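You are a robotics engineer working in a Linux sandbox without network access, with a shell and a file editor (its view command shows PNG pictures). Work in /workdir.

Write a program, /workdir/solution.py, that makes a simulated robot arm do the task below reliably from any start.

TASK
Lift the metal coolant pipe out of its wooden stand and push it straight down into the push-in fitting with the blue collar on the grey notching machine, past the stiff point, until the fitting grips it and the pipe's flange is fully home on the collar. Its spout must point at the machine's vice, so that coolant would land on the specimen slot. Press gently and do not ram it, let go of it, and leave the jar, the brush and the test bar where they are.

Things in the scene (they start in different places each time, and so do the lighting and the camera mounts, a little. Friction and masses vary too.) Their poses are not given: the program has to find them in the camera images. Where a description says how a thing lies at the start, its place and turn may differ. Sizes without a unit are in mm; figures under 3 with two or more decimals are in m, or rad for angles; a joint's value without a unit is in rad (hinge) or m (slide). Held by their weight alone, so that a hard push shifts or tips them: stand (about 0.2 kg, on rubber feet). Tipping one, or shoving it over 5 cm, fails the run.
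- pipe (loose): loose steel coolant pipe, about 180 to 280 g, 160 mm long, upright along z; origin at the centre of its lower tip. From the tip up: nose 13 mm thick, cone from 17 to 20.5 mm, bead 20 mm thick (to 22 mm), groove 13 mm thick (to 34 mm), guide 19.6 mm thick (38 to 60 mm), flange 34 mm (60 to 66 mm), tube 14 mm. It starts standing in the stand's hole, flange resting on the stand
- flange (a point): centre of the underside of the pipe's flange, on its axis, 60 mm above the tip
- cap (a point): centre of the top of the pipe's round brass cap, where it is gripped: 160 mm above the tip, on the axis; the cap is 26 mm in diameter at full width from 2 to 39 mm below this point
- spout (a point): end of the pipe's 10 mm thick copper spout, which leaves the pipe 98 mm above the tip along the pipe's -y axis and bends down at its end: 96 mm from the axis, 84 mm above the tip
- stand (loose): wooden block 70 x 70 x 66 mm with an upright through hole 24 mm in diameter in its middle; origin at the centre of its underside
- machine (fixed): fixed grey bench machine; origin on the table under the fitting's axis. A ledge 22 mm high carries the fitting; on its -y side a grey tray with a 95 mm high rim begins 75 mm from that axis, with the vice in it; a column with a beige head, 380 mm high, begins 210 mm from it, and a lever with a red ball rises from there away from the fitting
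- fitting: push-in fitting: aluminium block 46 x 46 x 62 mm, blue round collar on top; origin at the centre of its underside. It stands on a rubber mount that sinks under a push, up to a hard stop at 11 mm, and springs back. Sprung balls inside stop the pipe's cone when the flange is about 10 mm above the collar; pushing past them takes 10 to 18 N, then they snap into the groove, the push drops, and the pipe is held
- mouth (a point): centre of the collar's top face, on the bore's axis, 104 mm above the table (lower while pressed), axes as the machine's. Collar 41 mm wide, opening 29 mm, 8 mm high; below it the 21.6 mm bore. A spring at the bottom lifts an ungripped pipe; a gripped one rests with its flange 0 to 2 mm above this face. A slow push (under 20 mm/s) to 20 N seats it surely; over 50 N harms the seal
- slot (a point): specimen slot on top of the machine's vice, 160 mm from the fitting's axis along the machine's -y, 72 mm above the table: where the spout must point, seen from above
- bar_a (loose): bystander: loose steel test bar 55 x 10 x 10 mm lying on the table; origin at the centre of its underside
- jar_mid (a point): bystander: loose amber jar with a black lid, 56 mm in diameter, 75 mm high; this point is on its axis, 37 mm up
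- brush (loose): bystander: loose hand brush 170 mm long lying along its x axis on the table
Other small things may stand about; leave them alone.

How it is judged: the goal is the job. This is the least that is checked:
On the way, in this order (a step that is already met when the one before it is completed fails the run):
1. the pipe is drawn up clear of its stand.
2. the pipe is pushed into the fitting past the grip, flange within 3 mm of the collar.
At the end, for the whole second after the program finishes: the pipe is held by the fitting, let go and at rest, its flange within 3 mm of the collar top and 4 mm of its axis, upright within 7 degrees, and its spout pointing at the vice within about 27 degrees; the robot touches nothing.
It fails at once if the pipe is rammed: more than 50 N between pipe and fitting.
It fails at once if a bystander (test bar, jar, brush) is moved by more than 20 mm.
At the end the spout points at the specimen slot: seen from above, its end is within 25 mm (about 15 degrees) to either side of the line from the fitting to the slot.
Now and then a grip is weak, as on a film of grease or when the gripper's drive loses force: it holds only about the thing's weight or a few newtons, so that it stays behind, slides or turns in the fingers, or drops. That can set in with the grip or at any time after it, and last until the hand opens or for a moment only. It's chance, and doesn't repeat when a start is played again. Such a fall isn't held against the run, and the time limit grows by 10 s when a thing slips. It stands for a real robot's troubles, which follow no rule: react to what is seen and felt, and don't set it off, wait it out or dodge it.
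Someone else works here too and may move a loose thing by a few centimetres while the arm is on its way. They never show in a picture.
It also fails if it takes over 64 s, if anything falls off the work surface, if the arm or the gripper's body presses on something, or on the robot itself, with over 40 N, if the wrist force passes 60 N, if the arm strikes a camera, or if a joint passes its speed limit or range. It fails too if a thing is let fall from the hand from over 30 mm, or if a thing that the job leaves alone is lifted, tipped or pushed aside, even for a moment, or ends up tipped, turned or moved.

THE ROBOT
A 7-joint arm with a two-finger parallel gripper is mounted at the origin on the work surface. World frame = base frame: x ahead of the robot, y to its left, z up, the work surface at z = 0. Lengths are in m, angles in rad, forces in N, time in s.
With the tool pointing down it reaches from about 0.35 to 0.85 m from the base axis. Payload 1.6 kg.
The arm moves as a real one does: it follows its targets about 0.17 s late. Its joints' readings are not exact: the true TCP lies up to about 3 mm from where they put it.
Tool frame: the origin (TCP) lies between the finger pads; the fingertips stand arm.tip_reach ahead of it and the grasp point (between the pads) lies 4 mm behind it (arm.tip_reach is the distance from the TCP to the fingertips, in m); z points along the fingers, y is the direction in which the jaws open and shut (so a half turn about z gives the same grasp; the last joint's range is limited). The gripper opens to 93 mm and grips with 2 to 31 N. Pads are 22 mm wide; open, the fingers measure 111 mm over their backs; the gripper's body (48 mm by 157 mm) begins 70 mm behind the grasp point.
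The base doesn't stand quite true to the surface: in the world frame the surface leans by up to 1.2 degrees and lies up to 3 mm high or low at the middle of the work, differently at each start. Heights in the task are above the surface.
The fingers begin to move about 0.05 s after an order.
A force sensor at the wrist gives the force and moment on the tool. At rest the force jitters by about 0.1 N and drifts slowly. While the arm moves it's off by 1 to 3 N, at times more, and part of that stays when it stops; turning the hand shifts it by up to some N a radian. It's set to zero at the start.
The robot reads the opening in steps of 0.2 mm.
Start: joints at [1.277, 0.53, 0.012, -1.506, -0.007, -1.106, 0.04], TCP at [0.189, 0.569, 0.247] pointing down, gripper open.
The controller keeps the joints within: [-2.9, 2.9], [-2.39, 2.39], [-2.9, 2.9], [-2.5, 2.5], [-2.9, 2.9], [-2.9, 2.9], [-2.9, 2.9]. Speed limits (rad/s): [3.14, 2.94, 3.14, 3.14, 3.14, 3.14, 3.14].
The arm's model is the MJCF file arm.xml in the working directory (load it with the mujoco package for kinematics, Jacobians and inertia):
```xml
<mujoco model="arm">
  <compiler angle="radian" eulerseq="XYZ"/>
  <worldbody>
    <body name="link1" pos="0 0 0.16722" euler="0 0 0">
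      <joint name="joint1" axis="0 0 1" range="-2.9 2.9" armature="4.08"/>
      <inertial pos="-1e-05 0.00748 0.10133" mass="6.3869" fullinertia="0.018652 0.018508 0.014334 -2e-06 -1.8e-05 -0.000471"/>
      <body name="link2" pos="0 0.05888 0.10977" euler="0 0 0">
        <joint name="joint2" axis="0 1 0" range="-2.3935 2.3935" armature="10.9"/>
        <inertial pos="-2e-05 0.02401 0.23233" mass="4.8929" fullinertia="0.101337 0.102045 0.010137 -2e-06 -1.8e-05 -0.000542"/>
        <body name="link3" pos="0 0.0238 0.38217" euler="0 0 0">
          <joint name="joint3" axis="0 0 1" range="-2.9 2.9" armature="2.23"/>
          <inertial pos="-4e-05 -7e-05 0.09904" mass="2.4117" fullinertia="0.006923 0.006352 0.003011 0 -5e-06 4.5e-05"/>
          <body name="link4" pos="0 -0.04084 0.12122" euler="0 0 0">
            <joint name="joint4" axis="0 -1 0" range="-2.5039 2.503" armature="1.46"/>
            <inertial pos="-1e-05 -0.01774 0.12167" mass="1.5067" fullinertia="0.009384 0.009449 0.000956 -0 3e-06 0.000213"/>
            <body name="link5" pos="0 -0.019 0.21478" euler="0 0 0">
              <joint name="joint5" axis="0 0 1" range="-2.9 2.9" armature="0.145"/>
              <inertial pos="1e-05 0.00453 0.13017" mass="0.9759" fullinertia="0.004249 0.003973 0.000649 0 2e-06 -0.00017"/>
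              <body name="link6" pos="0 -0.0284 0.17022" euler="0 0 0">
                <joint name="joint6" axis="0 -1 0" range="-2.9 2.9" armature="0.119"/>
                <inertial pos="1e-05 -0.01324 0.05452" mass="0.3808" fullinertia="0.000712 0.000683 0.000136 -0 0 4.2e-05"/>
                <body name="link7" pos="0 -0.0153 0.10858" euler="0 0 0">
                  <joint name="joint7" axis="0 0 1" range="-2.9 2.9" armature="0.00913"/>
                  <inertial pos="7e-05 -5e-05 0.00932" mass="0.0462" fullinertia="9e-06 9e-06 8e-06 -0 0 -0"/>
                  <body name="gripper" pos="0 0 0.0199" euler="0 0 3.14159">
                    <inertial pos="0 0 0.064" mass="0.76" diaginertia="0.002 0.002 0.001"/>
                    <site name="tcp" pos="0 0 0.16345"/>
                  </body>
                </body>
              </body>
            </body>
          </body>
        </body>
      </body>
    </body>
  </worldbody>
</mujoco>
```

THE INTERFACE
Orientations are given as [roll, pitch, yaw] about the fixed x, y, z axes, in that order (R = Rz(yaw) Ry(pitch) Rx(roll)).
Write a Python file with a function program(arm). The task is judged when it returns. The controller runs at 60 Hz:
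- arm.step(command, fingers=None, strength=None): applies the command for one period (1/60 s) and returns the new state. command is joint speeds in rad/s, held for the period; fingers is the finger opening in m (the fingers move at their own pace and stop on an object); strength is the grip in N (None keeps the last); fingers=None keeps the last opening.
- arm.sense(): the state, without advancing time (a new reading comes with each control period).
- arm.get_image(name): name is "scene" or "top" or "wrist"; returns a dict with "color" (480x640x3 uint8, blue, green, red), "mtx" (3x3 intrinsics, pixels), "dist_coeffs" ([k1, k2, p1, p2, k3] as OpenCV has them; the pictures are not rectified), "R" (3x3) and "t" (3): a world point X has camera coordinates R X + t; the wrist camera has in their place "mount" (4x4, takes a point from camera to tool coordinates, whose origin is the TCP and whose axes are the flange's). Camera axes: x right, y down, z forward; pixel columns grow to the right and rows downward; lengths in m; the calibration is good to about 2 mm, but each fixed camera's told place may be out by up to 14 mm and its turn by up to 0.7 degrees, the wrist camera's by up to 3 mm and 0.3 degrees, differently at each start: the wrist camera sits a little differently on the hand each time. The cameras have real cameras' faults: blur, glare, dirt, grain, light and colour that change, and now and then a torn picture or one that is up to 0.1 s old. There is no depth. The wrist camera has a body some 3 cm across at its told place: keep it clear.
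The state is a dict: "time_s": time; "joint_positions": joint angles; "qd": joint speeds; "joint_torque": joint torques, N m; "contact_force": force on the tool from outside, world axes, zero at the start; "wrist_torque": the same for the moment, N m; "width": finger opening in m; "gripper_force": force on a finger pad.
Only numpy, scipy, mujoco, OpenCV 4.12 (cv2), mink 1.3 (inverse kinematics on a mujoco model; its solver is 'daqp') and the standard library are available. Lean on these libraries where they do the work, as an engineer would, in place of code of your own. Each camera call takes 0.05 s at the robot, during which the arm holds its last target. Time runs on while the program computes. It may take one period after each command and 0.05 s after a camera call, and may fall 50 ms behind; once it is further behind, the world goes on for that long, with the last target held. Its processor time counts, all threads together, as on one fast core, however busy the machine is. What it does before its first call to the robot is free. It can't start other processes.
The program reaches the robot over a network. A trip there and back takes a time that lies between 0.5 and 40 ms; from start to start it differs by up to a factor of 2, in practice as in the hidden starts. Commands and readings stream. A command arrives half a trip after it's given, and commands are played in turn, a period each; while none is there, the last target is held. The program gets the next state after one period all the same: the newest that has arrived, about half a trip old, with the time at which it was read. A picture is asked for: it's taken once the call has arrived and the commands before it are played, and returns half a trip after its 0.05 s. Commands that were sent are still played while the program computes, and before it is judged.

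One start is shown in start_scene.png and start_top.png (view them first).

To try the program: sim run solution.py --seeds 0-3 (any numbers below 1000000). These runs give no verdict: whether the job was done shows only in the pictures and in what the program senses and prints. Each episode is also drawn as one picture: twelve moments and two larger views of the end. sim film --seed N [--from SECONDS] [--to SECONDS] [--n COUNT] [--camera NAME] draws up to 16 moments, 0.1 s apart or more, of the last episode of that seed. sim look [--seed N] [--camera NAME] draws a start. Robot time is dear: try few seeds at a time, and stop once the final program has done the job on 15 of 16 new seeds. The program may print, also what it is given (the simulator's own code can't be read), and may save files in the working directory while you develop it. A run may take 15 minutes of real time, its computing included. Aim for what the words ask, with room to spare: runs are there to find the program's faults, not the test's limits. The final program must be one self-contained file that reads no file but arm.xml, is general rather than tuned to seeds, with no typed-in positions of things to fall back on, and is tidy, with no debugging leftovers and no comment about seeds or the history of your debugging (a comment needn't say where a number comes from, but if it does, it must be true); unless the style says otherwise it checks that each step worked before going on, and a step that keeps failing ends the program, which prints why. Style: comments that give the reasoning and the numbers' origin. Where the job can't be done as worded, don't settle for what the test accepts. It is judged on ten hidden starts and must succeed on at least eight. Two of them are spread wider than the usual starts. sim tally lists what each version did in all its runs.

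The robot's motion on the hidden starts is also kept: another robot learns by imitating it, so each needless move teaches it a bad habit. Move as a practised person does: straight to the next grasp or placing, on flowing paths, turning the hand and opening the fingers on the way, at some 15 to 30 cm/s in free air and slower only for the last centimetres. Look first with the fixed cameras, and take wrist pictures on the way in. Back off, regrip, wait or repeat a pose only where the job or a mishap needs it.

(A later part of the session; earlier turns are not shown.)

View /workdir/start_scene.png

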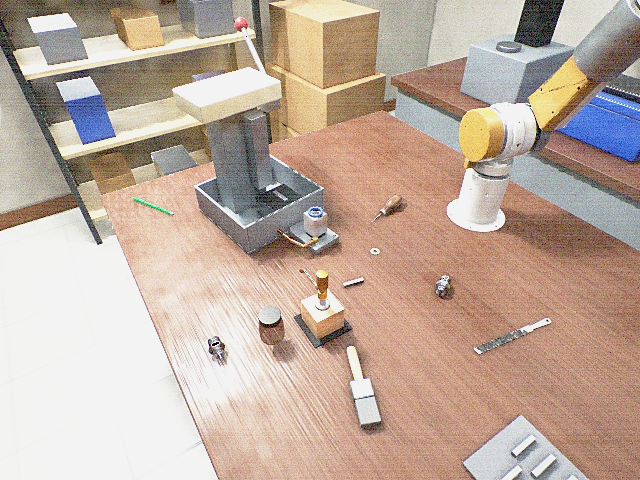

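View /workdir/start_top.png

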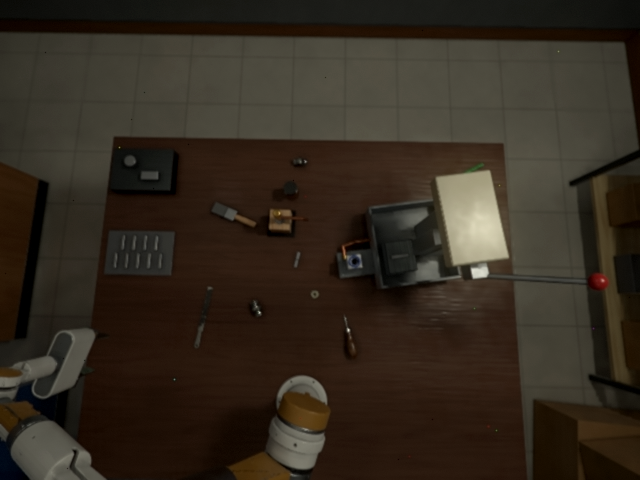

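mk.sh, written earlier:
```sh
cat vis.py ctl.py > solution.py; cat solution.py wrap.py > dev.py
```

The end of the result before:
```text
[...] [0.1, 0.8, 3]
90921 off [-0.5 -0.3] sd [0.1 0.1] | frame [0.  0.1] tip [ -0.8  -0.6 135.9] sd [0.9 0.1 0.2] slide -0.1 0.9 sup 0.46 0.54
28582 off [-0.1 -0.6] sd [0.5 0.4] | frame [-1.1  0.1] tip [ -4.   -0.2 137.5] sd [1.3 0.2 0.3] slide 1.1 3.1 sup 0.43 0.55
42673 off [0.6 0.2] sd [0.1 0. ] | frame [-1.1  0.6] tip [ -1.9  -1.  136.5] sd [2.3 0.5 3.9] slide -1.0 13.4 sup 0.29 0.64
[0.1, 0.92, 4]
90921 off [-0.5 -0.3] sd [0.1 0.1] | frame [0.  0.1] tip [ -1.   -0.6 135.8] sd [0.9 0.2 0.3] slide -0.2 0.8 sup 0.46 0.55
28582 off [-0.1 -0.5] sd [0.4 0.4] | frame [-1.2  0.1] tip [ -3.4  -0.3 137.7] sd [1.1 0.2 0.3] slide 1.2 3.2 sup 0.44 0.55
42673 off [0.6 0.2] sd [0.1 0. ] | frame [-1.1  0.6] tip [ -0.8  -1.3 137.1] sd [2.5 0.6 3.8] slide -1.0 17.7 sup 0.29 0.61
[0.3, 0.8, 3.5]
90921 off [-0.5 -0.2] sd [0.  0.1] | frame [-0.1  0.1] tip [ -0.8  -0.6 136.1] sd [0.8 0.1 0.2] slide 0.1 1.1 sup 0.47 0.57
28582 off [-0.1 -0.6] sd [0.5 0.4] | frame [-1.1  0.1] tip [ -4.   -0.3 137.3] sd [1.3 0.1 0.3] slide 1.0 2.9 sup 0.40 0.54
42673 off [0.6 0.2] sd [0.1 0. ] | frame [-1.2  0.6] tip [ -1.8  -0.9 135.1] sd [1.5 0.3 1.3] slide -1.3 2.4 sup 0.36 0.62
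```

```bash
cd /workdir; sed -i 's/^HUE=.*/HUE=[0.3,0.8,3.5]/' vis.py; sh mk.sh; mkdir -p old; mv r/* old/; sim run dev.py --seeds 0,4,5,6,7,8 | grep -v "^  printed\|drawn"
```

```text
seed 0: ran (12.57 s, 0.09 s of it while the program computed)
  peaks (forces smoothed over 0.04 s; joint_speed as a share of its limit): {'wrist_N': 26.17, 'joint_speed': 0.26}
    Pushed with 27 N to a depth of 75 mm.
    The spout points 2 degrees off the slot.
    Done: the pipe is seated and its spout points at the vice.
    survey@0.0 grasp@0.0 lift@3.2 carry@3.9 push@6.3 let_go@9.7 check_result@10.9
    rec 34496
seed 4: ran (12.05 s, 0.08 s of it while the program computed)
  peaks (forces smoothed over 0.04 s; joint_speed as a share of its limit): {'wrist_N': 24.33, 'joint_speed': 0.28}
    Pushed with 26 N to a depth of 73 mm.
    The spout points 0 degrees off the slot.
    Done: the pipe is seated and its spout points at the vice.
    survey@0.0 grasp@0.0 lift@3.4 carry@4.1 push@5.5 let_go@9.2 check_result@10.4
    rec 38644
seed 5: ran (12.42 s, 0.07 s of it while the program computed)
  peaks (forces smoothed over 0.04 s; joint_speed as a share of its limit): {'wrist_N': 23.51, 'joint_speed': 0.46}
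    Pushed with 25 N to a depth of 75 mm.
    The spout points 2 degrees off the slot.
    Done: the pipe is seated and its spout points at the vice.
    survey@0.0 grasp@0.0 lift@3.6 carry@4.3 push@6.0 let_go@9.6 check_result@10.8
    rec 61904
seed 6: ran (11.73 s, 0.11 s of it while the program computed)
  peaks (forces smoothed over 0.04 s; joint_speed as a share of its limit): {'wrist_N': 24.19, 'joint_speed': 0.17}
    Pushed with 26 N to a depth of 71 mm.
    The spout points 1 degrees off the slot.
    Done: the pipe is seated and its spout points at the vice.
    survey@0.0 grasp@0.0 lift@3.2 carry@3.9 push@5.6 let_go@8.9 check_result@10.1
    rec 47900
seed 7: ran (12.38 s, 0.47 s of it while the program computed)
  peaks (forces smoothed over 0.04 s; joint_speed as a share of its limit): {'wrist_N': 27.95, 'joint_speed': 0.21}
    Pushed with 29 N to a depth of 72 mm.
    The spout points 0 degrees off the slot.
    Done: the pipe is seated and its spout points at the vice.
    survey@0.0 grasp@0.0 lift@3.3 carry@4.0 push@6.1 let_go@9.5 check_result@10.7
    rec 63273
seed 8: ran (12.5 s, 0.06 s of it while the program computed)
  peaks (forces smoothed over 0.04 s; joint_speed as a share of its limit): {'wrist_N': 24.76, 'joint_speed': 0.36}
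    Pushed with 25 N to a depth of 74 mm.
    The spout points 0 degrees off the slot.
    Done: the pipe is seated and its spout points at the vice.
    survey@0.0 grasp@0.0 lift@3.5 carry@4.3 push@6.2 let_go@9.7 check_result@10.9
    rec 47606
6 run
```

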